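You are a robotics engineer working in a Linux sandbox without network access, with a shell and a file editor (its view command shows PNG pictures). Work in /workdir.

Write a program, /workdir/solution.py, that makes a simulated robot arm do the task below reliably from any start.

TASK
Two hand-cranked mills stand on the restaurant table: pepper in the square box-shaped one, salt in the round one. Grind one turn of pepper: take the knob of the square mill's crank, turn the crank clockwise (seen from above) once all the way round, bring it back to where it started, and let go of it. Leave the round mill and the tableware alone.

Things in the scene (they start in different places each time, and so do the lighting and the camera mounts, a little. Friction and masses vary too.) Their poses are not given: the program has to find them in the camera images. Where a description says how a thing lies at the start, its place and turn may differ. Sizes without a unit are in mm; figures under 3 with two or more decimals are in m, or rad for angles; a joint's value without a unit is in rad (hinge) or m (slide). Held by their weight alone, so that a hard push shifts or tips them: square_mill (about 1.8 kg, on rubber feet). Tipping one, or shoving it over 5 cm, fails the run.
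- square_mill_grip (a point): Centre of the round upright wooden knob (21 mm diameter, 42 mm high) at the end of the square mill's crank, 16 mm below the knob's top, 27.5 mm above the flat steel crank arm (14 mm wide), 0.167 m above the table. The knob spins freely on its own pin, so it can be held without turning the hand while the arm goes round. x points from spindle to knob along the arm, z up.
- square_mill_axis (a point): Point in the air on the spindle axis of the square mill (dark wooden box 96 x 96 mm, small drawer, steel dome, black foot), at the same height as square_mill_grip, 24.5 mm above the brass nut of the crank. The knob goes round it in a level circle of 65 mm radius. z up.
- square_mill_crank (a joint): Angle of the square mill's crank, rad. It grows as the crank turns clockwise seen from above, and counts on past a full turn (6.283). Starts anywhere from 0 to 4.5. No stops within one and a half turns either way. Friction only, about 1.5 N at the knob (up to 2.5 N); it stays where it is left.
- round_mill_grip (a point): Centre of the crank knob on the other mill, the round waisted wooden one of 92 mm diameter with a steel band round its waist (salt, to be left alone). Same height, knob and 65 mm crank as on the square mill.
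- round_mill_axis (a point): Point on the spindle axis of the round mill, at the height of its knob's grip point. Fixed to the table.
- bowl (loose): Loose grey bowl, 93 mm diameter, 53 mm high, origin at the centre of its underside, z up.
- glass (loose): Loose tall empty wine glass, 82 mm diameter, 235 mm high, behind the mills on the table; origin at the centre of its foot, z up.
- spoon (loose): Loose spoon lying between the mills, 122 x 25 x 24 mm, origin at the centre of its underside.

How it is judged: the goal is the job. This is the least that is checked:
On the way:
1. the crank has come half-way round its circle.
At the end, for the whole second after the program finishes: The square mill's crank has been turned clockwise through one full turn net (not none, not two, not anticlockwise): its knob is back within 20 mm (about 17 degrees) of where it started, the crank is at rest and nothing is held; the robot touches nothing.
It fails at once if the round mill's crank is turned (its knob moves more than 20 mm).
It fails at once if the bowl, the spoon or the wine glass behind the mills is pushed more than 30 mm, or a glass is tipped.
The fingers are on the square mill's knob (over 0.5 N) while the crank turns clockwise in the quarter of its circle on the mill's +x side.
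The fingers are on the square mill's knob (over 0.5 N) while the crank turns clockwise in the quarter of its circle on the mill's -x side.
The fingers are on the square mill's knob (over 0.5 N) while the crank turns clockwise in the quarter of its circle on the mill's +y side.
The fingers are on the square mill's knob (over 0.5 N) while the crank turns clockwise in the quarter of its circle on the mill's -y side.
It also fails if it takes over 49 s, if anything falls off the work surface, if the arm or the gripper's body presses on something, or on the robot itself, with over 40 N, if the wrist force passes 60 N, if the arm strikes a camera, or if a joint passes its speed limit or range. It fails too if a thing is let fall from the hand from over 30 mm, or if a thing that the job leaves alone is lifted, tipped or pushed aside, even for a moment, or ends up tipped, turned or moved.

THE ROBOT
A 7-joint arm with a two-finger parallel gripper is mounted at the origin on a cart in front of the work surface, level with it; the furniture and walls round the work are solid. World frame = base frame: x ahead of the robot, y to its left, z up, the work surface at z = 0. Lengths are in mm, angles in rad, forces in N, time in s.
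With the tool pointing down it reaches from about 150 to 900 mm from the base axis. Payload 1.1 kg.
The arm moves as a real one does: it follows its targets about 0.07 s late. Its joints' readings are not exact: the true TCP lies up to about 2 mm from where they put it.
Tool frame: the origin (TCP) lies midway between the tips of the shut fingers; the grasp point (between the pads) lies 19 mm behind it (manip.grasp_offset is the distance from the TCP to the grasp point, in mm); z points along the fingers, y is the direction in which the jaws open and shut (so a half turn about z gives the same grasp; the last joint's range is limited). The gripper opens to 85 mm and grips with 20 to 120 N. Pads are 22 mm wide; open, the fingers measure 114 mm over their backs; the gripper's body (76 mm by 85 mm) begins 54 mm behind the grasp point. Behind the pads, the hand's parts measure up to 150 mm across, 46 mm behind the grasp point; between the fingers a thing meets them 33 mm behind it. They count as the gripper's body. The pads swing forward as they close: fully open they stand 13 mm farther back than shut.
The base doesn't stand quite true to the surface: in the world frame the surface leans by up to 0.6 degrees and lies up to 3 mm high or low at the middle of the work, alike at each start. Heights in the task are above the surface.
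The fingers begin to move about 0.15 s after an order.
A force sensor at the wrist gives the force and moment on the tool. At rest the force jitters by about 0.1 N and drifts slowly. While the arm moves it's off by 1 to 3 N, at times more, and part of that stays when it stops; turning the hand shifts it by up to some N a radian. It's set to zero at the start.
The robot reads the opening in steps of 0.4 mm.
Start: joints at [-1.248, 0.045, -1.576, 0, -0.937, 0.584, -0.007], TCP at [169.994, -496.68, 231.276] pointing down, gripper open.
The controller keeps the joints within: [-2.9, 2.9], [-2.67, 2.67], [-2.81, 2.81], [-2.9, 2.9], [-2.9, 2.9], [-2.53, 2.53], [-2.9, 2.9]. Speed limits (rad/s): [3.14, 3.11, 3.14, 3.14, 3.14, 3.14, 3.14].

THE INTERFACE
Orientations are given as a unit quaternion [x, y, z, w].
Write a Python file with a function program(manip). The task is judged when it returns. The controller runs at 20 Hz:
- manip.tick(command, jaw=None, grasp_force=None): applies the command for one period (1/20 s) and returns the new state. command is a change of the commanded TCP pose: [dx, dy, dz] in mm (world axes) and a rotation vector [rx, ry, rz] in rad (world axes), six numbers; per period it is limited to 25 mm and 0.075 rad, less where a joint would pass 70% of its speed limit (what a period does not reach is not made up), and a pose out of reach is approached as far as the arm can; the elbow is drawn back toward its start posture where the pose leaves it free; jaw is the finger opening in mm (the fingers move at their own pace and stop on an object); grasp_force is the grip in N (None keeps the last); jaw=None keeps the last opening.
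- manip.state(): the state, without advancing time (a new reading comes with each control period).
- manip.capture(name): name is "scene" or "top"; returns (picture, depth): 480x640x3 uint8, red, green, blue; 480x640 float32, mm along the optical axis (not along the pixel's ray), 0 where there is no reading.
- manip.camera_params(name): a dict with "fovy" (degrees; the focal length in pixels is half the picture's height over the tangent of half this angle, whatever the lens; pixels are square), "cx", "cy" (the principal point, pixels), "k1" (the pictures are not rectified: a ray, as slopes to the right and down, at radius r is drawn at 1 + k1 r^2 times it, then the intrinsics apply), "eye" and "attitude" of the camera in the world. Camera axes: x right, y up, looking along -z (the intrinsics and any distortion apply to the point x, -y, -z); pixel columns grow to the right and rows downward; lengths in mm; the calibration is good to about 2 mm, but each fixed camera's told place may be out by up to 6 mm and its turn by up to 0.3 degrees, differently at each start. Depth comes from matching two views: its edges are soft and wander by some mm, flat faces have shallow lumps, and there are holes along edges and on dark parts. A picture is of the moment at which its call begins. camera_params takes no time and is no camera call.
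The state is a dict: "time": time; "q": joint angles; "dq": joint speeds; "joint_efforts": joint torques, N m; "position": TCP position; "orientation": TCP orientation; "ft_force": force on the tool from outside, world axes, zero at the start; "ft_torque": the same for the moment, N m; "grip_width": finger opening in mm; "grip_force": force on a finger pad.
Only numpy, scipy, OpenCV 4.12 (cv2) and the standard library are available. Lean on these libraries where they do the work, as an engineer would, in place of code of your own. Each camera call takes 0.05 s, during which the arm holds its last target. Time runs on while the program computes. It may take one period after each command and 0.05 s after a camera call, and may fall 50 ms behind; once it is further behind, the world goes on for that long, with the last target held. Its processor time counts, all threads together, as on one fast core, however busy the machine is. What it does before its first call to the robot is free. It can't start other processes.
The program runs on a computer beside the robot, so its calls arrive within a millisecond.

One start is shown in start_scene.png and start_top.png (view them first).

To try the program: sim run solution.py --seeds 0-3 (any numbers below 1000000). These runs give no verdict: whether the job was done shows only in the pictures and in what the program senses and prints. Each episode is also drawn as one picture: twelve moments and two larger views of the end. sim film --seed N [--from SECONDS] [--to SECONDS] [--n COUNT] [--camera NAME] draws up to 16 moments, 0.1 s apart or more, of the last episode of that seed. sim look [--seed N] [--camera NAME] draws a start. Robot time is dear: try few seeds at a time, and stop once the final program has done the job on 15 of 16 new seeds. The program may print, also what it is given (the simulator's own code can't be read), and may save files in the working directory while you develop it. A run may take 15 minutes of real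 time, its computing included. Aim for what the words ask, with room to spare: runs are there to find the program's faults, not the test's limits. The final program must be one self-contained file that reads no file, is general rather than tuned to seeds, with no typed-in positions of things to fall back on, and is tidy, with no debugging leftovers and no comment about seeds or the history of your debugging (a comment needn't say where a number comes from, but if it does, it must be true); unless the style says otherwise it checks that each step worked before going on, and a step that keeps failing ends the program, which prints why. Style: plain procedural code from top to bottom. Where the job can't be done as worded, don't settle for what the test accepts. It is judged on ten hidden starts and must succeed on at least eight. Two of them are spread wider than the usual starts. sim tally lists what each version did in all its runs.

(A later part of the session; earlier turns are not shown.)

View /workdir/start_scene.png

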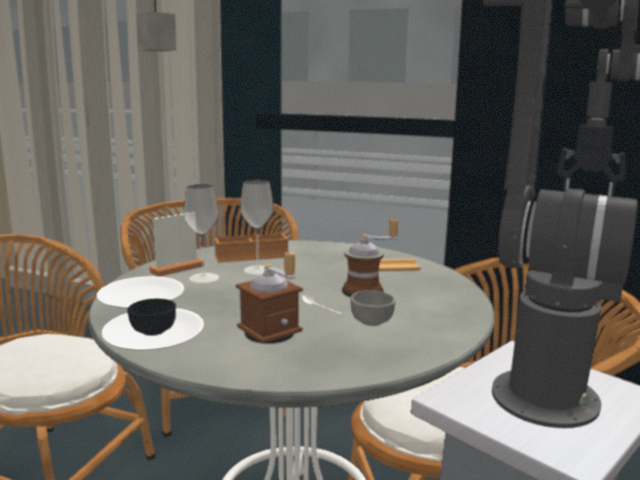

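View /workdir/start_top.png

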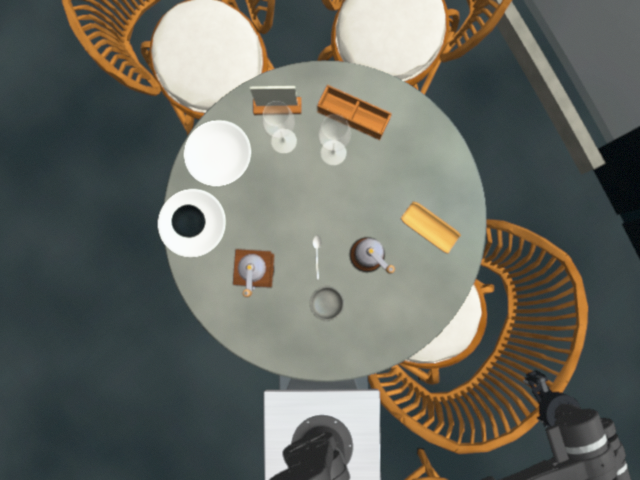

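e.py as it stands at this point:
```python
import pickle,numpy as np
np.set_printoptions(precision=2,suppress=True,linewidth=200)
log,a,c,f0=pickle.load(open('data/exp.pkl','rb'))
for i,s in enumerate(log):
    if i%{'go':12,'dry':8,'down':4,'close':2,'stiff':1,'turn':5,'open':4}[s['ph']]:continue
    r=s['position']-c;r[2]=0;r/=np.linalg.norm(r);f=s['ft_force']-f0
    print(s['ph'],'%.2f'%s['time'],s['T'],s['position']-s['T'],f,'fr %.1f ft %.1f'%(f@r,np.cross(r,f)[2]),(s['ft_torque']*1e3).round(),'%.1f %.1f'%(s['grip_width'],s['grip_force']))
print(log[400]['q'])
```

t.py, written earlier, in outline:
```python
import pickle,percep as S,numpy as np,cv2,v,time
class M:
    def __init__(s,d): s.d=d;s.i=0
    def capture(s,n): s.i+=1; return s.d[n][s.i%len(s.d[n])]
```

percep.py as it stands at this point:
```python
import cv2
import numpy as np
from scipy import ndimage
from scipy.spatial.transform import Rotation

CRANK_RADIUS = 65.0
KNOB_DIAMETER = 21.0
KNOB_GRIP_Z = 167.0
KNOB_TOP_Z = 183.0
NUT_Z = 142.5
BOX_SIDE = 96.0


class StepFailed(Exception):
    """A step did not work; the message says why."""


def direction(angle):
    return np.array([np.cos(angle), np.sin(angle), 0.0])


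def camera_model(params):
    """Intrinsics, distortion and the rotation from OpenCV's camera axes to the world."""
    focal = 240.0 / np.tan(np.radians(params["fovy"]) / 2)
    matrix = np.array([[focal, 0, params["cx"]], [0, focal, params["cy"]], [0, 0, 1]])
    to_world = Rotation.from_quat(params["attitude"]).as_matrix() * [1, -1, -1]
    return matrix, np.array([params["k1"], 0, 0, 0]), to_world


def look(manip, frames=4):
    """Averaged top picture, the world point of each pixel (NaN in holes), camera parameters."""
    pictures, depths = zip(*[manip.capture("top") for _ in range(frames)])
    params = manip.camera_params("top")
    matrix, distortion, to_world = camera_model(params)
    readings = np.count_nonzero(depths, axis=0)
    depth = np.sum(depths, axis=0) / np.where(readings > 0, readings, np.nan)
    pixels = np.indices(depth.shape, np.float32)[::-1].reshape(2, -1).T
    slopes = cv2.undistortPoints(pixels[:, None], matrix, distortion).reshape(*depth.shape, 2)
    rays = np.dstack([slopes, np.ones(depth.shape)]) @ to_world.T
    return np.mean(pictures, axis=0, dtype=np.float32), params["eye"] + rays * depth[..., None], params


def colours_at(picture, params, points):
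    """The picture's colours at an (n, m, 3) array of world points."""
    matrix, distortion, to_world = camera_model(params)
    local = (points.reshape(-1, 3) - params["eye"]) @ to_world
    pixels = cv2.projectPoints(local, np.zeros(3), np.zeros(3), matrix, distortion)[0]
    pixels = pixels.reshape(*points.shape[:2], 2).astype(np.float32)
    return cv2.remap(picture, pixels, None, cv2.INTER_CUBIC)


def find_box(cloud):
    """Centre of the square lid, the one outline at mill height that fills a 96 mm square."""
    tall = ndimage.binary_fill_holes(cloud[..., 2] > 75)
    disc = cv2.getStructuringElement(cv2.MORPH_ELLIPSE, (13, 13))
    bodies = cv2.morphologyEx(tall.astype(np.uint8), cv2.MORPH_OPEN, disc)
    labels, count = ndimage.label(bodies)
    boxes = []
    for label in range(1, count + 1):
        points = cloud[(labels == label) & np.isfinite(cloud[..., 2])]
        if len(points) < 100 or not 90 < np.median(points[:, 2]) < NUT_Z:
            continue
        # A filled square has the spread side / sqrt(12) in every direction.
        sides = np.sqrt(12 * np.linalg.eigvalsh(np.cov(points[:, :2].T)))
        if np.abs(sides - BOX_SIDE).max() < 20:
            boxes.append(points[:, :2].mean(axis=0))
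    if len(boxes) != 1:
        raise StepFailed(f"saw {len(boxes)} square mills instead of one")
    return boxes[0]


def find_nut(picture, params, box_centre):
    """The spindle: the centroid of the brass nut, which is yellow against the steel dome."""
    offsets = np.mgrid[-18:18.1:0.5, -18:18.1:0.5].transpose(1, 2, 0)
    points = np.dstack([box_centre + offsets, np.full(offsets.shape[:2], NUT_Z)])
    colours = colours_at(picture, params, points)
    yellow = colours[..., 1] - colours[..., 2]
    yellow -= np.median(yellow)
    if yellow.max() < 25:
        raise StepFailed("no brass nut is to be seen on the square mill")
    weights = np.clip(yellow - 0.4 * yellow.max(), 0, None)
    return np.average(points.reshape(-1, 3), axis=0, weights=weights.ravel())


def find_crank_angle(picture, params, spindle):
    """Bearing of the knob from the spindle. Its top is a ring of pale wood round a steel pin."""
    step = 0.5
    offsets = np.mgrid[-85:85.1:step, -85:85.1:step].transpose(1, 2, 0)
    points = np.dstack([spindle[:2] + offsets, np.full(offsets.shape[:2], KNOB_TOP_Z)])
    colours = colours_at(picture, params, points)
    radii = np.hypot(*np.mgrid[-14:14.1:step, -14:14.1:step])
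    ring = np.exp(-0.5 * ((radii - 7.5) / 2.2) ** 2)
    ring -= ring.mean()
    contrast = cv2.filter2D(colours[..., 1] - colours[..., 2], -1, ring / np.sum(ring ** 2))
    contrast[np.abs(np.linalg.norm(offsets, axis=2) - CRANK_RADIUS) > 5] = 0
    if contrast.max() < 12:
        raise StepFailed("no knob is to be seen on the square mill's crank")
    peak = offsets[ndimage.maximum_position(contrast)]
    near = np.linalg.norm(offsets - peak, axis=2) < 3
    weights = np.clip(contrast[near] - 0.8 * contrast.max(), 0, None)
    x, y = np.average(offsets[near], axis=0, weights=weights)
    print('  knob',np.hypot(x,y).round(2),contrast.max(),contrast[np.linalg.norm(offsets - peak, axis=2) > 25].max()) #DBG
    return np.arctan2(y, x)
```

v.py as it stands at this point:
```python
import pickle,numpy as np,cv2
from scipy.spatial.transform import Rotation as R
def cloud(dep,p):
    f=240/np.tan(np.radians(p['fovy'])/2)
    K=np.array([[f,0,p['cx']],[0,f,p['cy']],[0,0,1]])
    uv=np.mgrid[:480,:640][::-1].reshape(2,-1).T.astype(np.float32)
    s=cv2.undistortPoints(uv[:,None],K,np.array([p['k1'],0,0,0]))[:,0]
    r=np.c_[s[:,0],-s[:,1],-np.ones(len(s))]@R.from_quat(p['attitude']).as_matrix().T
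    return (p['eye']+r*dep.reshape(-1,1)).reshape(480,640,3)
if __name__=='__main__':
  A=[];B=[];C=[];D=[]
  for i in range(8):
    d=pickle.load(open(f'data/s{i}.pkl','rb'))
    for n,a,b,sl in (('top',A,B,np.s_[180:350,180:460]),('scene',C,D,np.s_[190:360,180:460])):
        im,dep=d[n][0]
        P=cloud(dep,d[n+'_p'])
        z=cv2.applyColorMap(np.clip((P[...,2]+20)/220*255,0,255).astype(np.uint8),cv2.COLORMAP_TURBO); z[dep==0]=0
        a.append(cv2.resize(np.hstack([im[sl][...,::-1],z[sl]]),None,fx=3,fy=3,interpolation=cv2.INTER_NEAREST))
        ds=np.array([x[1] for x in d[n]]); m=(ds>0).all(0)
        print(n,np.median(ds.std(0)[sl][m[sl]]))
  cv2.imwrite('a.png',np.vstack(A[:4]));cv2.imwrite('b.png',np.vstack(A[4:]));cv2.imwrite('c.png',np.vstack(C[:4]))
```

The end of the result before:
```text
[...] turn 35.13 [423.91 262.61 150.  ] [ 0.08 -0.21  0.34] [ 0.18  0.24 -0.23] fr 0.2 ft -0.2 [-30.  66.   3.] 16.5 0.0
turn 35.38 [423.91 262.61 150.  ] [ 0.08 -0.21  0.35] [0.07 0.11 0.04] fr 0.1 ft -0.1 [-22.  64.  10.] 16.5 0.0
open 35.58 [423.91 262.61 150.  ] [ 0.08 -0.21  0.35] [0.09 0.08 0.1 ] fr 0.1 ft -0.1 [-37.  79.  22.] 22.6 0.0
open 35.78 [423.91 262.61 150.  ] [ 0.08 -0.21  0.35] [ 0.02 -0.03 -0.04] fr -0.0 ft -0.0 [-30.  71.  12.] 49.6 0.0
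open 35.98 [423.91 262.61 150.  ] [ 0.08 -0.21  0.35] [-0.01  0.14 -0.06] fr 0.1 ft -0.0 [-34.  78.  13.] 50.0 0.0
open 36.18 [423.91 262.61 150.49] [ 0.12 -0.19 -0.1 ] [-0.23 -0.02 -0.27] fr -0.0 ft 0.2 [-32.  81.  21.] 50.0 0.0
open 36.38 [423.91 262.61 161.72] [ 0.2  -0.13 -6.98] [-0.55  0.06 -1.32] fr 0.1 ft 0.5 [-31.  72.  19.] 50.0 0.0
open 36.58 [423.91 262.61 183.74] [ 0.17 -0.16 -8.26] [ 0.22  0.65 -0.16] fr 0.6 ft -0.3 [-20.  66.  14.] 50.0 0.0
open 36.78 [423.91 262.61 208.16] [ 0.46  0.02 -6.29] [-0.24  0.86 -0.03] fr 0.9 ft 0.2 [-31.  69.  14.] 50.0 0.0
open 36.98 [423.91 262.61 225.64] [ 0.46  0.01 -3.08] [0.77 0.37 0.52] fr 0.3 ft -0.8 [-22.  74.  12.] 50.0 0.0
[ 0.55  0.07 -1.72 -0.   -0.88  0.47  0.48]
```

```bash
cd /workdir; sim film --seed 0 --from 26 --to 34 --n 12
```

```text
picture: /workdir/pics/part_0_0.png
```

View /workdir/pics/part_0_0.png

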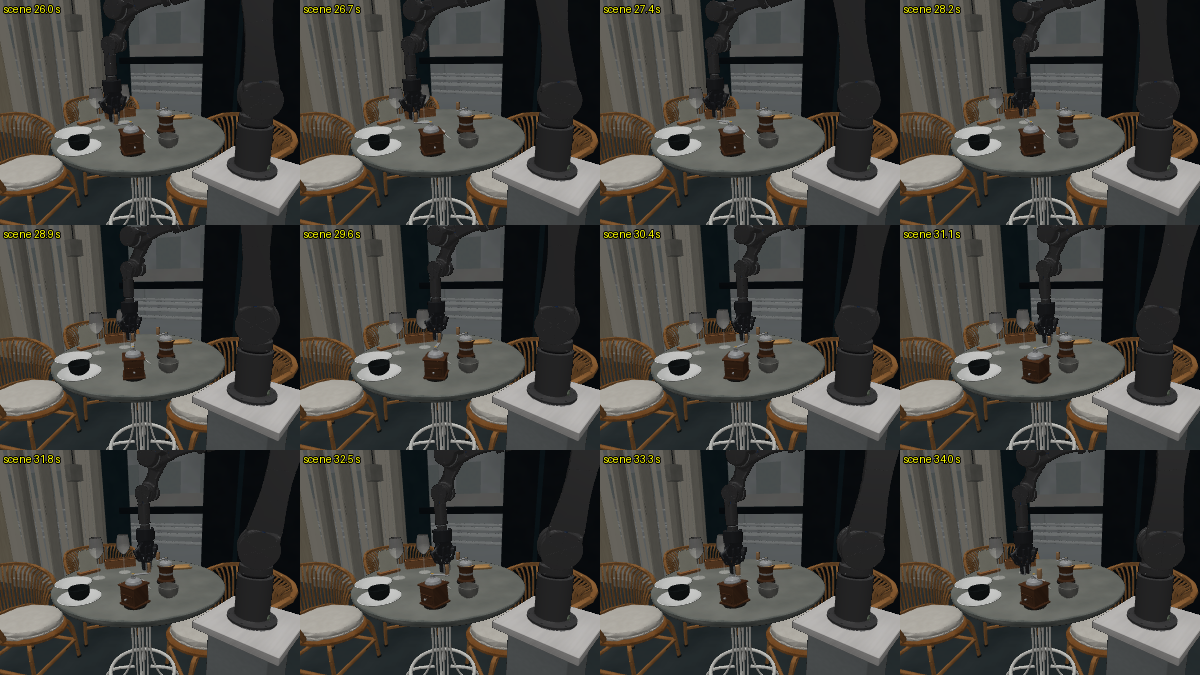

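```bash
cd /workdir; python3 - <<'E'
s=''.join(l for l in open('percep.py') if '#DBG' not in l)
body=s[s.index('class StepFailed'):]
head='''"""Grind one turn of pepper with the square mill.

The top camera gives the spindle and the crank's bearing; touch then centres the hand on the
knob. The mill rocks under a few newtons at the knob, so the hand follows the circle under force
control, pressing lightly toward the middle of the mill's foot to keep it flat on the table.
Units: mm, rad, N, s.
"""
import cv2
import numpy as np
from scipy import ndimage
from scipy.spatial.transform import Rotation

CRANK_RADIUS = 65.0
KNOB_DIAMETER = 21.0
KNOB_TOP_Z = 183.0
NUT_Z = 142.5
BOX_SIDE = 96.0
PAD_WIDTH = 22.0

PERIOD = 0.05
UP = np.array([0.0, 0.0, 1.0])
GRASP_Z = 169.0          # leaves the fingertips 10 mm over the crank arm
TRAVEL_Z = 280.0         # fingertips clear of the glasses
OPEN_JAW = 50.0
GRIP_FORCE = 40.0
PRESS_FORCE = 7.0
FORCE_LIMIT = 22.0
TURN_SECONDS = 14.0
RADIAL_GAIN = 0.07       # mm per period and newton
VERTICAL_GAIN = 0.015    # mm per period and newton


'''
tail='''

def find_crank(manip):
    """The square mill's spindle and the bearing of its knob, from up to three looks."""
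    for _ in range(3):
        picture, cloud, params = look(manip)
        try:
            spindle = find_nut(picture, params, find_box(cloud))
            return spindle, find_crank_angle(picture, params, spindle)
        except StepFailed as failure:
            reason = failure
    raise reason


def hold(manip, seconds, jaw=None):
    """Stand still; returns the mean wrist force and moment over the second half of the time."""
    states = [manip.tick(np.zeros(6), jaw=jaw) for _ in range(round(seconds / PERIOD))]
    wrenches = [np.r_[state["ft_force"], state["ft_torque"]] for state in states]
    return np.mean(wrenches[len(states) // 2:], axis=0)


def move(manip, shift, seconds, yaw=0.0, force_limit=np.inf):
    """Shift the hand smoothly along a line, turning it about the vertical on the way."""
    start_force = manip.state()["ft_force"]
    progress = (1 - np.cos(np.linspace(0, np.pi, round(seconds / PERIOD) + 1))) / 2
    for share in np.diff(progress):
        state = manip.tick(share * np.r_[shift, yaw * UP])
        if np.linalg.norm(state["ft_force"] - start_force) > force_limit:
            raise StepFailed("the hand ran into something")


def rise(manip):
    move(manip, (TRAVEL_Z - manip.state()["position"][2]) * UP, 0.9)


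def jaw_bearing(state):
    return bearing(Rotation.from_quat(state["orientation"]).apply([0, 1, 0]))


def reach_knob(manip, knob, angle):
    """Lower the open fingers round the knob, the jaws in line with the crank arm."""
    manip.tick(np.zeros(6), jaw=OPEN_JAW, grasp_force=GRIP_FORCE)
    rise(manip)
    state = manip.state()
    # Of the two equal grasps take the one nearer to where the arm's swing carries the hand.
    swing = wrap(bearing(knob) - bearing(state["position"]))
    yaw = swing + wrap(angle - jaw_bearing(state) - swing, np.pi)
    shift = np.r_[knob[:2], TRAVEL_Z] - state["position"]
    move(manip, shift, max(np.linalg.norm(shift) / 260, abs(yaw) / 0.85), yaw)
    hold(manip, 0.3)
    state = manip.state()
    shift = np.r_[knob[:2], GRASP_Z - manip.grasp_offset] - state["position"]
    if np.linalg.norm(shift[:2]) > 5 or abs(wrap(angle - jaw_bearing(state), np.pi)) > 0.1:
        raise StepFailed("the hand did not arrive over the knob")
    move(manip, shift, 1.8, force_limit=10.0)


def close_on_knob(manip, outward, zero):
    """Close slowly, centring on the first pad's touch. Returns the summed force felt."""
    felt = np.zeros(3)
    centred = False
    for jaw in np.arange(manip.state()["grip_width"], KNOB_DIAMETER - 4, -0.6):
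        state = manip.tick(np.zeros(6), jaw=jaw)
        force = state["ft_force"] - zero[:3]
        felt += force
        if not centred and abs(force @ outward) > 0.8:
            gap = max(state["grip_width"] - KNOB_DIAMETER, 0)
            move(manip, np.sign(force @ outward) * gap / 2 * outward, 0.3)
            centred = True
    hold(manip, 0.3)
    return felt


def holds_knob(state):
    return abs(state["grip_width"] - KNOB_DIAMETER) < 2.5 and state["grip_force"] > 5


def guide_knob(manip, angles, presses, zero):
    """Lead the knob through the given bearings, one per period, pressing on it as given.

    Radius and height yield until the force points from the knob at the middle of the mill's foot.
    """
    radius, height = CRANK_RADIUS, 0.0
    target = radius * direction(angles[0])
    state = manip.state()
    for angle, press in zip(angles, presses):
        force = state["ft_force"] - zero[:3]
        if not holds_knob(state):
            raise StepFailed("the knob slipped from the fingers")
        if np.linalg.norm(force) > FORCE_LIMIT:
            raise StepFailed("the crank jammed")
        if abs(radius - CRANK_RADIUS) > 15 or abs(height) > 6:
            raise StepFailed("the hand strayed from the crank's circle")
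        radius += RADIAL_GAIN * (force @ direction(angle) - force[2] * CRANK_RADIUS / GRASP_Z)
        height += VERTICAL_GAIN * (force[2] - press)
        previous, target = target, radius * direction(angle) + height * UP
        state = manip.tick(np.r_[target - previous, np.zeros(3)])


def press_knob(manip, angle, press, zero):
    """Bring the press on the standing knob to a new level."""
    guide_knob(manip, np.full(24, angle), np.full(24, press), zero)


def take_knob(manip, angle):
    """Grip the knob near the middle of the pads and press on it. Returns the sensor's zero."""
    outward, across = direction(angle), direction(angle + np.pi / 2)
    for tolerance in (4.5, 7.0, 8.0):
        zero = hold(manip, 0.5)
        felt = close_on_knob(manip, outward, zero)
        if holds_knob(manip.state()):
            before = hold(manip, 0.3, jaw=0.0)
            press_knob(manip, angle, PRESS_FORCE, zero)
            # The press pushes along the jaws too; its moment tells where on the pads it acts.
            wrench = hold(manip, 0.4) - zero
            offset = -1000 * wrench[5] / max(wrench[:3] @ outward, 1.5)
            print('offset',offset,wrench.round(3)) #DBG
            if abs(offset) < tolerance:
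                return zero
            offset = np.clip(offset, -PAD_WIDTH / 2, PAD_WIDTH / 2)
            press_knob(manip, angle, 0.0, zero)
        else:
            # The pads' edges squeezed the knob out sideways.
            offset = -np.sign(felt @ across) * (PAD_WIDTH / 2 + 3)
        hold(manip, 0.5, jaw=KNOB_DIAMETER + 10)
        move(manip, offset * across, 0.4)
    raise StepFailed("could not get a good hold of the knob")


def turn_crank(manip, angle, zero):
    """One clockwise turn, with a second each to gather and to lose speed."""
    times = np.arange(0, TURN_SECONDS, PERIOD)
    progress = np.cumsum(np.clip(np.minimum(times, TURN_SECONDS - times), 0, 1))
    angles = angle - 2 * np.pi * progress / progress[-1]
    guide_knob(manip, angles, np.full(len(angles), PRESS_FORCE), zero)
    press_knob(manip, angle, 0.0, zero)


def withdraw(manip, home):
    """Let go and take the arm out of the top camera's view of the mill."""
    hold(manip, 0.7, jaw=OPEN_JAW)
    if manip.state()["grip_width"] < OPEN_JAW - 10:
        raise StepFailed("the fingers did not open")
    rise(manip)
    position = manip.state()["position"]
    shift = np.r_[home[:2], TRAVEL_Z] - position
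    swing = wrap(bearing(home) - bearing(position))
    move(manip, shift, max(np.linalg.norm(shift) / 260, 0.5), swing)
    hold(manip, 0.2)


def program(manip):
    home = manip.state()["position"]
    try:
        spindle, angle = find_crank(manip)
        try:
            reach_knob(manip, spindle + CRANK_RADIUS * direction(angle), angle)
            zero = take_knob(manip, angle)
            turn_crank(manip, angle, zero)
        finally:
            withdraw(manip, home)
        end_spindle, end_angle = find_crank(manip)
        overshoot = np.degrees(wrap(angle - end_angle))
        slide = np.linalg.norm(end_spindle - spindle)
        outcome = f"the crank is {overshoot:+.1f} degrees from its start, the mill moved {slide:.1f} mm"
        if abs(overshoot) > 10 or slide > 10:
            raise StepFailed(outcome)
        print(f"Ground one turn: {outcome}.")
    except StepFailed as failure:
        print(f"Stopped: {failure}.")
'''
body=body.replace('''def camera_model''','''def bearing(vector):
    return np.arctan2(vector[1], vector[0])


def wrap(angle, period=2 * np.pi):
    return (angle + period / 2) % period - period / 2


def camera_model''',1).replace('''    x, y = np.average(offsets[near], axis=0, weights=weights)
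    return np.arctan2(y, x)''','''    return bearing(np.average(offsets[near], axis=0, weights=weights))''')
open('solution.py','w').write(head+body+tail.replace('before = hold','hold'))
E
cat > wrap.txt <<'E'

_program=program
def program(manip):
    import pickle,sys
    log=[];pics=[]
    class P:
        grasp_offset=manip.grasp_offset
        def state(s): return manip.state()
        def camera_params(s,n):
            p=dict(manip.camera_params(n)); p['eye']=p['eye']+BIAS; return p
        def capture(s,n):
            r=manip.capture(n); pics.append(r); return r
        def tick(s,c,**k):
            r=manip.tick(c,**k); f=sys._getframe(1); log.append(dict(r,c=np.array(c),ph=f.f_back.f_code.co_name+'/'+f.f_code.co_name,zero=f.f_locals.get('zero'),a=f.f_locals.get('angle'))); return r
    _program(P())
    p=manip.camera_params('top'); k=int(p['eye'][0]*1000)%100000
    pickle.dump((log,pics[0],pics[-1],p),open('data/r%d.pkl'%k,'wb'))
    F=np.array([[(s['ft_force']-s['zero'][:3])@v for v in (direction(s['a']),direction(s['a']+np.pi/2),UP)] for s in log if s['ph']=='turn_crank/guide_knob'])
    if len(F):
        cop=np.hypot(169*F[:,0]-65*F[:,2],169*F[:,1])/(17.7+F[:,2])
        print(k,'F min',F.min(0).round(1),'max',F.max(0).round(1),'cop',np.percentile(cop,[50,95,100]).round(),'q',np.abs([s['q'] for s in log]).max(0).round(2))
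E
mk(){ (cat solution.py; echo "BIAS=np.array([$1,0.])"; cat wrap.txt) > dev.py; }; mk 0,0
sim run dev.py --seeds 0-1
cat > e.py <<'E'
import pickle,numpy as np,sys
np.set_printoptions(precision=1,suppress=True,linewidth=200)
log=pickle.load(open('data/r%s.pkl'%sys.argv[1],'rb'))[0]
a=[s['a'] for s in log if s['a'] is not None][0];z=None;T=np.array([169.994,-496.68,231.276])
for i,s in enumerate(log):
    T+=s['c'][:3]
    if s['zero'] is not None:z=s['zero']
    if s['a'] is not None:a=s['a']
    if z is None or i%(7 if 'turn_crank/g' in s['ph'] else 3) or s['position'][2]>170:continue
    f=s['ft_force']-z[:3];R=np.array([[np.cos(a),np.sin(a),0],[-np.sin(a),np.cos(a),0],[0,0,1]])
    print(s['ph'][:16],'%.2f'%s['time'],s['position'],R@(s['position']-T),R@f,'%.0f'%(1e3*(s['ft_torque'][2]-z[5])),'%.1f %.0f'%(s['grip_width'],s['grip_force']))
E
python3 e.py 17750
cat > g.py <<'E'
from t import *
from scipy import ndimage as N
for i in range(8):
    pic,cl,p=S.look(M(pickle.load(open(f'data/s{i}.pkl','rb'))))
    l,n=N.label(N.binary_dilation((cl[...,2]>130)&(cl[...,0]>690)&(cl[...,0]<930)&(abs(cl[...,1])<300),iterations=2))
    print([(np.nanmedian(cl[l==k],0).round(),np.nanmax(cl[l==k][:,2]).round()) for k in range(1,n+1) if (l==k).sum()>200])
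E
python3 g.py
```

```text
seed 0: ran (40.33 s, 0.23 s of it while the program computed)
  peaks (forces smoothed over 0.04 s; joint_speed as a share of its limit): {'wrist_N': 13.09, 'joint_speed': 0.41}
  printed:
    offset 7.567848880829007 [-1.364  2.334  5.546  0.526  0.306 -0.018]
    offset -0.26736078371186456 [-1.733e+00  2.377e+00  6.344e+00  4.500e-01  3.150e-01  1.000e-03]
    Ground one turn: the crank is -0.6 degrees from its start, the mill moved 0.3 mm.
    17950 F min [-2.3  0.9  4.8] max [ 5.9  2.9 13.3] cop [14. 25. 34.] q [1.25 0.48 1.93 0.   1.17 0.65 0.59]
seed 1: ran (31.29 s, 0.24 s of it while the program computed)
  peaks (forces smoothed over 0.04 s; joint_speed as a share of its limit): {'wrist_N': 13.73, 'joint_speed': 0.33}
  printed:
    offset -0.4478174697862099 [ 4.8200e-01 -1.0870e+00  1.2394e+01 -2.5900e-01  7.3000e-02  1.0000e-03]
    Ground one turn: the crank is -1.2 degrees from its start, the mill moved 0.1 mm.
    17750 F min [-2.5 -1.7  4. ] max [ 6.6  3.3 12.3] cop [15. 28. 36.] q [1.25 0.17 1.9  0.   1.   0.67 1.24]
seed 0 drawn, picture: /workdir/pics/film_11_0.png
seed 1 drawn, picture: /workdir/pics/film_11_1.png
2 run
take_knob/close_ 5.80 [ 514.4 -194.6  149.8] [-0.  -0.  -0.1] [0.  0.  0.1] 2 50.0 0
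take_knob/close_ 5.95 [ 514.4 -194.6  149.9] [-0.  -0.  -0.1] [-0.1  0.1 -0.1] 4 48.9 0
take_knob/close_ 6.10 [ 514.4 -194.6  149.8] [-0.  -0.  -0.1] [-0.1  0.1  0.2] -3 47.0 0
take_knob/close_ 6.25 [ 514.4 -194.6  149.8] [-0.  -0.  -0.1] [-0.   0.1  0.1] -3 45.1 0
take_knob/close_ 6.40 [ 514.4 -194.6  149.8] [-0.  -0.  -0.1] [-0.1 -0.   0.1] -6 43.2 0
take_knob/close_ 6.55 [ 514.4 -194.6  149.8] [-0.  -0.  -0.1] [0.  0.1 0. ] -0 41.7 0
take_knob/close_ 6.70 [ 514.4 -194.6  149.8] [-0.  -0.  -0.1] [-0. -0. -0.] -7 39.9 0
take_knob/close_ 6.85 [ 514.4 -194.6  149.8] [-0.  -0.  -0.1] [0.  0.1 0.1] -4 38.0 0
take_knob/close_ 7.00 [ 514.4 -194.6  149.8] [-0.  -0.  -0.1] [-0.   0.1  0. ] 0 36.1 0
take_knob/close_ 7.15 [ 514.4 -194.6  149.8] [-0.  -0.  -0.1] [ 0.  -0.   0.1] -0 34.6 0
take_knob/close_ 7.30 [ 514.4 -194.6  149.8] [-0.  -0.  -0.1] [-0.1 -0.  -0.1] -0 32.7 0
take_knob/close_ 7.45 [ 514.4 -194.6  149.8] [-0.  -0.  -0.1] [ 0.1 -0.   0. ] -7 30.8 0
take_knob/close_ 7.60 [ 514.4 -194.6  149.8] [-0.  -0.  -0.1] [0.  0.1 0.1] -4 29.0 0
take_knob/close_ 7.75 [ 514.4 -194.6  149.8] [-0.  -0.  -0.1] [-0.  -0.2  0.2] -10 27.1 0
close_on_knob/mo 7.90 [ 515.  -194.9  149.9] [ 0.5 -0.3 -0.1] [ 1.8 -0.2  0.7] 11 25.6 1
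close_on_knob/mo 8.05 [ 515.6 -195.1  149.7] [-0.7 -0.5 -0.3] [2.6 0.2 2.7] 18 24.1 1
take_knob/close_ 8.20 [ 515.8 -195.2  148.4] [-1.1 -0.6 -1.5] [ 0.4  0.2 -0.2] 13 24.1 0
take_knob/close_ 8.35 [ 516.1 -195.3  148.9] [-0.8 -0.7 -1.1] [-0.  -0.2 -0.3] 1 23.7 0
take_knob/close_ 8.50 [ 516.8 -195.3  149.5] [-0.1 -0.8 -0.5] [ 1.5 -0.3 -1.8] 10 21.8 1
take_knob/close_ 8.65 [ 517.1 -195.   149.6] [ 0.2 -0.5 -0.3] [ 1.5 -1.6 -2.4] 2 20.3 15
close_on_knob/ho 8.80 [ 517.1 -194.9  149.8] [ 0.2 -0.3 -0.2] [ 1.4 -1.7 -3. ] 10 19.6 39
close_on_knob/ho 8.95 [ 517.1 -194.7  149.8] [ 0.2 -0.2 -0.2] [ 1.4 -1.7 -3.1] 12 19.6 39
take_knob/hold 9.10 [ 517.1 -194.6  149.8] [ 0.2 -0.1 -0.2] [ 1.2 -1.6 -3.3] 2 19.6 39
take_knob/hold 9.25 [ 517.  -194.6  149.8] [ 0.2 -0.1 -0.1] [ 1.5 -1.6 -3.4] 12 19.6 39
press_knob/guide 9.40 [ 517.  -194.6  149.8] [-0.  -0.1  0. ] [ 1.2 -1.7 -3.7] 9 19.6 39
press_knob/guide 9.55 [ 517.2 -194.5  149.7] [-0.4  0.   0.4] [ 0.4 -1.5 -2.2] -6 19.6 39
press_knob/guide 9.70 [ 517.3 -194.5  149.6] [-0.3  0.   0.6] [-0.8 -1.6  0.9] -2 19.6 40
press_knob/guide 9.85 [ 517.4 -194.5  149.5] [-0.   0.   0.9] [-0.9 -1.5  1.2] -13 19.6 40
press_knob/guide 10.00 [ 517.4 -194.5  149.5] [0.2 0.  1.1] [-0.8 -1.5  1.1] -8 19.6 40
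press_knob/guide 10.15 [ 517.4 -194.5  149.5] [0.5 0.  1.4] [-0.8 -1.5  1.2] -5 19.6 40
press_knob/guide 10.30 [ 517.5 -194.5  149.3] [ 1.1 -0.   1.4] [-1.1 -0.9  7.2] 2 19.6 40
press_knob/guide 10.45 [ 517.6 -194.5  149.1] [ 2.1 -0.   1.1] [-0.6 -0.3 13. ] -6 19.6 41
take_knob/hold 10.60 [ 517.5 -194.5  149.1] [ 2.9 -0.   0.9] [ 0.5 -1.  12.5] -1 19.6 41
take_knob/hold 10.75 [ 517.5 -194.5  149.1] [ 2.8 -0.   0.9] [ 0.5 -1.  12.4] 4 19.6 41
take_knob/hold 10.90 [ 517.5 -194.5  149.1] [2.8 0.  0.9] [ 0.5 -1.2 12.5] 3 19.6 41
turn_crank/guide 11.25 [ 517.3 -194.6  149.3] [4.  1.1 0.6] [ 3.2  0.7 10.1] 14 19.6 40
turn_crank/guide 11.60 [ 517.  -198.   149.4] [3.  2.9 0.5] [6.5 1.9 8.4] 53 19.6 40
turn_crank/guide 11.95 [ 516.8 -206.   149.3] [2.  4.  0.4] [3.8 1.5 7.9] 26 19.6 40
turn_crank/guide 12.30 [ 514.5 -216.9  149.2] [1.5 4.3 0.3] [3.4 1.8 7.4] 25 19.6 40
turn_crank/guide 12.65 [ 510.3 -227.3  149.1] [1.2 4.4 0.2] [2.5 1.8 6.5] 15 19.6 40
turn_crank/guide 13.00 [ 504.3 -237.6  148.8] [ 2.  4. -0.] [-0.   0.8 10.5] 6 19.6 41
turn_crank/guide 13.35 [ 496.4 -245.7  148.9] [ 2.4  4.  -0. ] [3.  2.  6.4] 19 19.6 40
turn_crank/guide 13.70 [ 487.7 -252.5  148.7] [ 2.1  4.3 -0.1] [2.5 1.5 5.6] 10 19.6 40
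turn_crank/guide 14.05 [ 477.9 -257.7  148.6] [ 1.7  4.5 -0.1] [2.7 1.7 6.8] 21 19.6 40
turn_crank/guide 14.40 [ 467.5 -261.1  148.6] [ 1.3  4.6 -0.1] [2.2 1.7 6.4] 9 19.6 40
turn_crank/guide 14.75 [ 456.6 -262.7  148.5] [ 0.9  4.7 -0.1] [2.6 2.1 5.8] 15 19.6 40
turn_crank/guide 15.10 [ 445.6 -262.5  148.4] [ 0.5  4.7 -0.1] [2.9 1.7 6.5] 1 19.6 40
turn_crank/guide 15.45 [ 434.8 -260.4  148.3] [ 0.1  4.6 -0.1] [2.6 1.7 6.5] 5 19.6 40
turn_crank/guide 15.80 [ 424.5 -256.5  148.3] [-0.4  4.4 -0. ] [1.9 2.  6. ] -2 19.6 40
turn_crank/guide 16.15 [ 415.  -251.   148.3] [-0.7  4.2 -0. ] [0.9 1.9 6.6] 2 19.6 40
turn_crank/guide 16.50 [ 406.9 -244.3  148.2] [0.7 4.5 0. ] [0.8 2.  6.8] 6 19.6 40
turn_crank/guide 16.85 [ 399.9 -235.9  148.3] [0.6 4.2 0.1] [2.4 2.1 7.3] -6 19.6 40
turn_crank/guide 17.20 [ 394.3 -226.6  148.3] [0.4 3.9 0. ] [2.9 1.8 7.5] -18 19.6 40
turn_crank/guide 17.55 [ 390.3 -216.6  148.4] [ 0.3  3.6 -0. ] [2.7 1.8 7.7] -21 19.6 40
turn_crank/guide 17.90 [ 388.  -206.   148.5] [ 0.3  3.4 -0.1] [2.7 1.8 8.5] -24 19.6 40
turn_crank/guide 18.25 [ 387.5 -195.3  148.6] [ 0.5  3.1 -0.2] [3.  2.3 9.4] -19 19.6 41
turn_crank/guide 18.60 [ 388.8 -184.8  148.7] [ 0.6  3.1 -0.3] [3.7 2.2 8.8] -31 19.6 41
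turn_crank/guide 18.95 [ 391.7 -174.7  148.8] [ 0.8  3.1 -0.4] [3.6 2.2 9. ] -29 19.6 41
turn_crank/guide 19.30 [ 396.  -165.2  148.8] [ 1.4  3.3 -0.6] [0.2 2.1 8.3] -14 19.6 41
turn_crank/guide 19.65 [ 401.6 -157.3  148.9] [ 2.8  4.2 -0.8] [ 4.1  2.7 11.4] -40 19.6 41
turn_crank/guide 20.00 [ 408.3 -150.2  149. ] [ 3.2  5.1 -1. ] [ 4.7  2.6 10.7] -33 19.6 41
turn_crank/guide 20.35 [ 416.1 -144.1  149.2] [ 2.8  5.9 -1.2] [5.  2.4 9.7] -38 19.6 41
turn_crank/guide 20.70 [ 424.9 -139.2  149.3] [ 2.2  6.5 -1.3] [5.8 2.3 9.9] -28 19.6 41
turn_crank/guide 21.05 [ 435.  -135.5  149.4] [ 1.4  6.6 -1.4] [5.9 2.6 8.4] -38 19.6 41
turn_crank/guide 21.40 [ 446.  -133.4  149.5] [ 0.5  6.2 -1.4] [5.  2.9 7.5] -24 19.6 40
turn_crank/guide 21.75 [ 457.4 -133.3  149.6] [-0.2  5.8 -1.3] [4.9 2.3 6.7] -10 19.6 40
turn_crank/guide 22.10 [ 468.8 -135.3  149.7] [-0.8  5.2 -1.2] [5.1 2.1 6.2] -6 19.6 40
turn_crank/guide 22.45 [ 479.5 -138.6  149.6] [-0.2  5.2 -1.2] [-1.6  1.2  5.9] -9 19.6 40
turn_crank/guide 22.80 [ 489.4 -144.7  149.7] [ 0.4  4.8 -1. ] [3.6 2.3 5.7] 7 19.6 40
turn_crank/guide 23.15 [ 498.2 -152.   149.7] [ 0.2  4.6 -0.8] [2.9 1.7 5.4] 6 19.6 40
turn_crank/guide 23.50 [ 505.6 -160.9  149.7] [ 0.1  4.3 -0.7] [3.1 1.6 5. ] 8 19.6 40
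turn_crank/guide 23.85 [ 511.3 -170.9  149.6] [ 0.   4.1 -0.6] [3.  1.4 5.6] 14 19.6 40
turn_crank/guide 24.20 [ 515.1 -181.4  149.5] [-0.   3.5 -0.5] [2.6 1.6 6.3] 23 19.6 40
turn_crank/guide 24.55 [ 516.7 -188.9  149.5] [-0.2  2.7 -0.5] [2.8 1.5 5.4] 14 19.6 40
turn_crank/guide 24.90 [ 517.1 -192.4  149.4] [-0.3  2.  -0.4] [2.3 1.5 6. ] 13 19.6 40
press_knob/guide 25.00 [ 517.1 -192.7  149.4] [-0.2  1.8 -0.5] [2.4 1.2 6.2] 15 19.6 40
press_knob/guide 25.15 [ 517.1 -192.8  149.5] [-0.2  1.8 -0.7] [2.3 1.2 5.3] 18 19.6 40
press_knob/guide 25.30 [ 517.1 -192.7  149.6] [-0.4  1.8 -0.8] [2.5 1.2 3. ] 16 19.6 40
press_knob/guide 25.45 [ 517.1 -193.1  149.6] [-0.7  1.4 -0.9] [2.3 1.3 1.2] 16 19.6 40
press_knob/guide 25.60 [ 517.2 -193.5  149.6] [-1.   1.  -0.9] [1.3 1.5 0.3] 2 19.6 40
press_knob/guide 25.75 [ 517.2 -193.7  149.6] [-1.2  0.9 -0.9] [ 0.3  1.5 -0.9] 16 19.6 40
press_knob/guide 25.90 [ 517.3 -193.7  149.6] [-1.2  0.8 -0.8] [-0.8  1.6 -1.6] -9 19.6 39
press_knob/guide 26.05 [ 517.3 -193.7  149.7] [-1.1  0.8 -0.7] [-1.2  1.5 -2.3] -22 19.6 39
withdraw/hold 26.20 [ 517.3 -193.8  149.7] [-1.1  0.8 -0.6] [-1.5  1.7 -2.8] -22 19.6 39
withdraw/hold 26.35 [ 518.  -194.4  150. ] [-0.4  0.1 -0.3] [ 0.2 -0.5 -0.2] -0 25.6 0
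withdraw/hold 26.50 [ 519.3 -195.1  150.9] [ 0.8 -0.6  0.6] [-0.  -0.2 -0.3] 3 47.8 0
withdraw/hold 26.65 [ 519.3 -195.1  150.9] [ 0.9 -0.6  0.6] [-0.2 -0.3 -0.1] -1 50.0 0
withdraw/hold 26.80 [ 519.6 -195.2  150.9] [ 1.1 -0.7  0.6] [-0.2 -0.5 -0.2] -5 50.0 0
rise/move 26.95 [ 519.7 -195.2  151. ] [ 1.2 -0.8 -3.2] [-0.2  0.  -0.4] 2 50.0 0
rise/move 27.10 [ 518.3 -194.7  160.4] [ -0.1  -0.2 -12.9] [-0.8 -0.6 -1.2] -4 50.0 0
[(array([849., 130., 169.]), np.float64(222.0)), (array([826., -42., 161.]), np.float64(219.0))]
[(array([856., 103., 165.]), np.float64(219.0)), (array([798.,  -9., 161.]), np.float64(215.0))]
[(array([856., 146., 172.]), np.float64(224.0)), (array([777., -34., 161.]), np.float64(219.0))]
[(array([874., 108., 172.]), np.float64(227.0)), (array([796., -46., 164.]), np.float64(219.0))]
[(array([853., 109., 163.]), np.float64(217.0)), (array([804., -23., 157.]), np.float64(216.0))]
[(array([860., 130., 170.]), np.float64(218.0)), (array([784., -30., 160.]), np.float64(217.0))]
[(array([859., 129., 175.]), np.float64(227.0)), (array([812., -24., 163.]), np.float64(222.0))]
[(array([872., 152., 173.]), np.float64(224.0)), (array([774., -30., 160.]), np.float64(221.0))]
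```

```bash
cd /workdir; python3 - <<'E'
s=open('solution.py').read()
a=s.index('def close_on_knob'); b=s.index('def withdraw')
s=s[:a]+'''def feel_knob(manip, angle):
    """Close until one pad presses lightly on the knob; returns the knob's centre.

    The arm stands still meanwhile, so that the force sensor is at its best.
    """
    outward, across = direction(angle), direction(angle + np.pi / 2)
    zero = hold(manip, 1.0)
    for jaw in np.arange(OPEN_JAW, KNOB_DIAMETER - 2, -0.6):
        state = manip.tick(np.zeros(6), jaw=jaw)
        if abs((state["ft_force"] - zero[:3]) @ outward) < TOUCH_FORCE:
            continue
        wrench = hold(manip, 0.8) - zero
        push = wrench[:3] @ outward
        if abs(push) < TOUCH_FORCE:
            continue
        # The opening places the pad, and the moment about the tool axis places the touch on it.
        pad = np.sign(push) * state["grip_width"] / 2
        sideways = (pad * (wrench[:3] @ across) - 1000 * wrench[5]) / push
        print('feel %.1f %.1f'%(pad - np.sign(push) * KNOB_DIAMETER / 2-FEEL_OFFSET,sideways),'push %.1f %.1f %.1f'%(push,wrench[:3]@across,wrench[2])) #DBG
        sideways = np.clip(sideways, -PAD_WIDTH / 2, PAD_WIDTH / 2)
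        along = pad - np.sign(push) * KNOB_DIAMETER / 2
        return state["position"] + along * outward + sideways * across
    raise StepFailed("the fingers felt no knob")


def holds_knob(state):
    return abs(state["grip_width"] - KNOB_DIAMETER) < 3 and state["grip_force"] > 5


def take_knob(manip, angle):
    """Centre the hand on the knob by touch and grip it, in up to two tries."""
    for _ in range(2):
        knob = feel_knob(manip, angle)
        hold(manip, 0.3, jaw=manip.state()["grip_width"] + 8)
        move(manip, knob - manip.state()["position"], 0.7)
        for jaw in np.arange(KNOB_DIAMETER + 7, KNOB_DIAMETER - 3, -0.6):
            manip.tick(np.zeros(6), jaw=jaw)
        hold(manip, 0.3, jaw=0.0)
        if holds_knob(manip.state()):
            return zero
        hold(manip, 0.7, jaw=OPEN_JAW)
        move(manip, -FEEL_OFFSET * direction(angle), 0.5)
    raise StepFailed("could not get hold of the knob")


def turn_crank(manip, start_angle, zero):
    """Lead the knob once round clockwise.

    Radius and height yield so that the hand pushes from the knob toward the middle of the mill's
    foot. The press builds up before the knob moves and is eased off as it comes to rest.
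    """
    times = np.arange(-0.6, TURN_SECONDS + 0.4, PERIOD)
    progress = np.cumsum(np.clip(np.minimum(times, TURN_SECONDS - times), 0, 1))
    angles = start_angle - 2 * np.pi * progress / progress[-1]
    presses = PRESS_FORCE * np.clip(times[-1] - times, 0, 1)
    radius, height = CRANK_RADIUS, 0.0
    target = radius * direction(start_angle)
    state = manip.state()
    for angle, press in zip(angles, presses):
        force = state["ft_force"] - zero[:3]
        if not holds_knob(state):
            raise StepFailed("the knob slipped from the fingers")
        if np.linalg.norm(force) > FORCE_LIMIT:
            raise StepFailed("the crank jammed")
        if abs(radius - CRANK_RADIUS) > 15 or abs(height) > 6:
            raise StepFailed("the hand strayed from the crank's circle")
        radius += RADIAL_GAIN * (force @ direction(angle) - force[2] * CRANK_RADIUS / GRASP_Z)
        height += VERTICAL_GAIN * (force[2] - press)
        previous, target = target, radius * direction(angle) + height * UP
        state = manip.tick(np.r_[target - previous, np.zeros(3)])


'''+s[b:]
s=s.replace('''0.7)
        for jaw in np.arange(KNOB_DIAMETER + 7''','''0.7)
        zero = hold(manip, 0.5, jaw=KNOB_DIAMETER + 7)
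        for jaw in np.arange(KNOB_DIAMETER + 7''').replace('grip it, in up to two tries."""','grip it. Returns the unloaded wrist reading."""')
s=s.replace('OPEN_JAW = 50.0\n','OPEN_JAW = 74.0\nFEEL_OFFSET = 12.0       # the hand comes down this far inward, so that the outer pad touches first\nTOUCH_FORCE = 0.8\n')
s=s.replace('spindle + CRANK_RADIUS * direction(angle), angle)','spindle, angle)')
s=s.replace('def reach_knob(manip, knob, angle)','def reach_knob(manip, spindle, angle)').replace('''    manip.tick(np.zeros(6), jaw=OPEN_JAW, gr''','''    place = spindle + (CRANK_RADIUS - FEEL_OFFSET) * direction(angle)
    manip.tick(np.zeros(6), jaw=OPEN_JAW, gr''').replace('bearing(knob)','bearing(place)').replace('knob[:2]','place[:2]')
s=s.replace('''    hold(manip, 0.7, jaw=OPEN_JAW)
    if manip.state()["grip_width"] < OPEN_JAW - 10:''','''    hold(manip, 0.7, jaw=OPEN_JAW)
    if manip.state()["grip_width"] < 2 * KNOB_DIAMETER:''')
open('solution.py','w').write(s)
w=open('wrap.txt').read().replace("'turn_crank/guide_knob'","'program/turn_crank'")
w+='''        W=np.array([np.r_[s['ft_force'],s['ft_torque']]-s['zero'] for s in log if s['ph']=='program/turn_crank'])
        a=[s['a'] for s in log if s['a'] is not None][0]
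        o=np.linalg.lstsq(np.c_[W[:,1],-W[:,0],np.ones(len(W))],1e3*W[:,5],rcond=None)[0]
        print('angle %.0f held off-centre %.1f'%(np.degrees(a),o[:2]@direction(a+np.pi/2)[:2]),'minz %.1f'%min(s['position'][2] for s in log),'Ft %.1f'%np.median(F[:,1]))
'''
open('wrap.txt','w').write(w)
E
echo '(cat solution.py; echo "BIAS=np.array([$1,0.])"; cat wrap.txt) > dev.py' > mk.sh; sh mk.sh 0,0; sim run dev.py --seeds 1-4
```

```text
seed 1: ran (31.96 s, 0.26 s of it while the program computed)
  peaks (forces smoothed over 0.04 s; joint_speed as a share of its limit): {'wrist_N': 11.79, 'joint_speed': 0.33}
  printed:
    feel 2.5 -9.5 push 2.5 -0.2 2.5
    Ground one turn: the crank is -0.5 degrees from its start, the mill moved 0.0 mm.
    17750 F min [-2.2  0.6 -1.8] max [ 5.6  3.2 11.4] cop [15. 25. 35.] q [1.25 0.18 1.9  0.   1.   0.68 1.22]
    angle 3 held off-centre 1.9 minz 148.5 Ft 1.8
seed 2: ran (33.63 s, 0.23 s of it while the program computed)
  peaks (forces smoothed over 0.04 s; joint_speed as a share of its limit): {'wrist_N': 13.55, 'joint_speed': 0.35}
  printed:
    feel 4.9 3.7 push 6.9 0.3 7.2
    Ground one turn: the crank is -4.5 degrees from its start, the mill moved 0.1 mm.
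    3870 F min [-2.2 -0.6  1.8] max [ 4.9  2.9 14.2] cop [14. 27. 36.] q [1.25 0.34 1.8  0.   1.11 0.65 0.87]
    angle 145 held off-centre 0.5 minz 148.8 Ft 1.9
seed 3: ran (34.07 s, 0.22 s of it while the program computed)
  peaks (forces smoothed over 0.04 s; joint_speed as a share of its limit): {'wrist_N': 12.17, 'joint_speed': 0.29}
  printed:
    feel -5.0 4.0 push 3.4 -0.0 2.1
    Ground one turn: the crank is -1.5 degrees from its start, the mill moved 0.0 mm.
    19147 F min [-2.  -1.8  1.9] max [ 5.1  3.1 12.3] cop [14. 25. 34.] q [1.25 0.24 1.99 0.   1.03 0.65 1.28]
    angle -37 held off-centre 0.5 minz 149.2 Ft 1.9
seed 4: ran (35.46 s, 0.26 s of it while the program computed)
  peaks (forces smoothed over 0.04 s; joint_speed as a share of its limit): {'wrist_N': 12.35, 'joint_speed': 0.38}
  printed:
    feel -1.1 2.2 push 4.6 -0.1 3.4
    Ground one turn: the crank is -0.3 degrees from its start, the mill moved 0.0 mm.
    19653 F min [-3.5  0.2 -0. ] max [ 5.6  3.1 12.5] cop [15. 30. 38.] q [1.25 0.43 1.86 0.   1.14 0.65 1.68]
    angle -161 held off-centre 0.8 minz 150.1 Ft 1.9
seed 1 drawn, picture: /workdir/pics/film_15_1.png
seed 2 drawn, picture: /workdir/pics/film_15_2.png
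seed 3 drawn, picture: /workdir/pics/film_15_3.png
seed 4 drawn, picture: /workdir/pics/film_15_4.png
4 run
```

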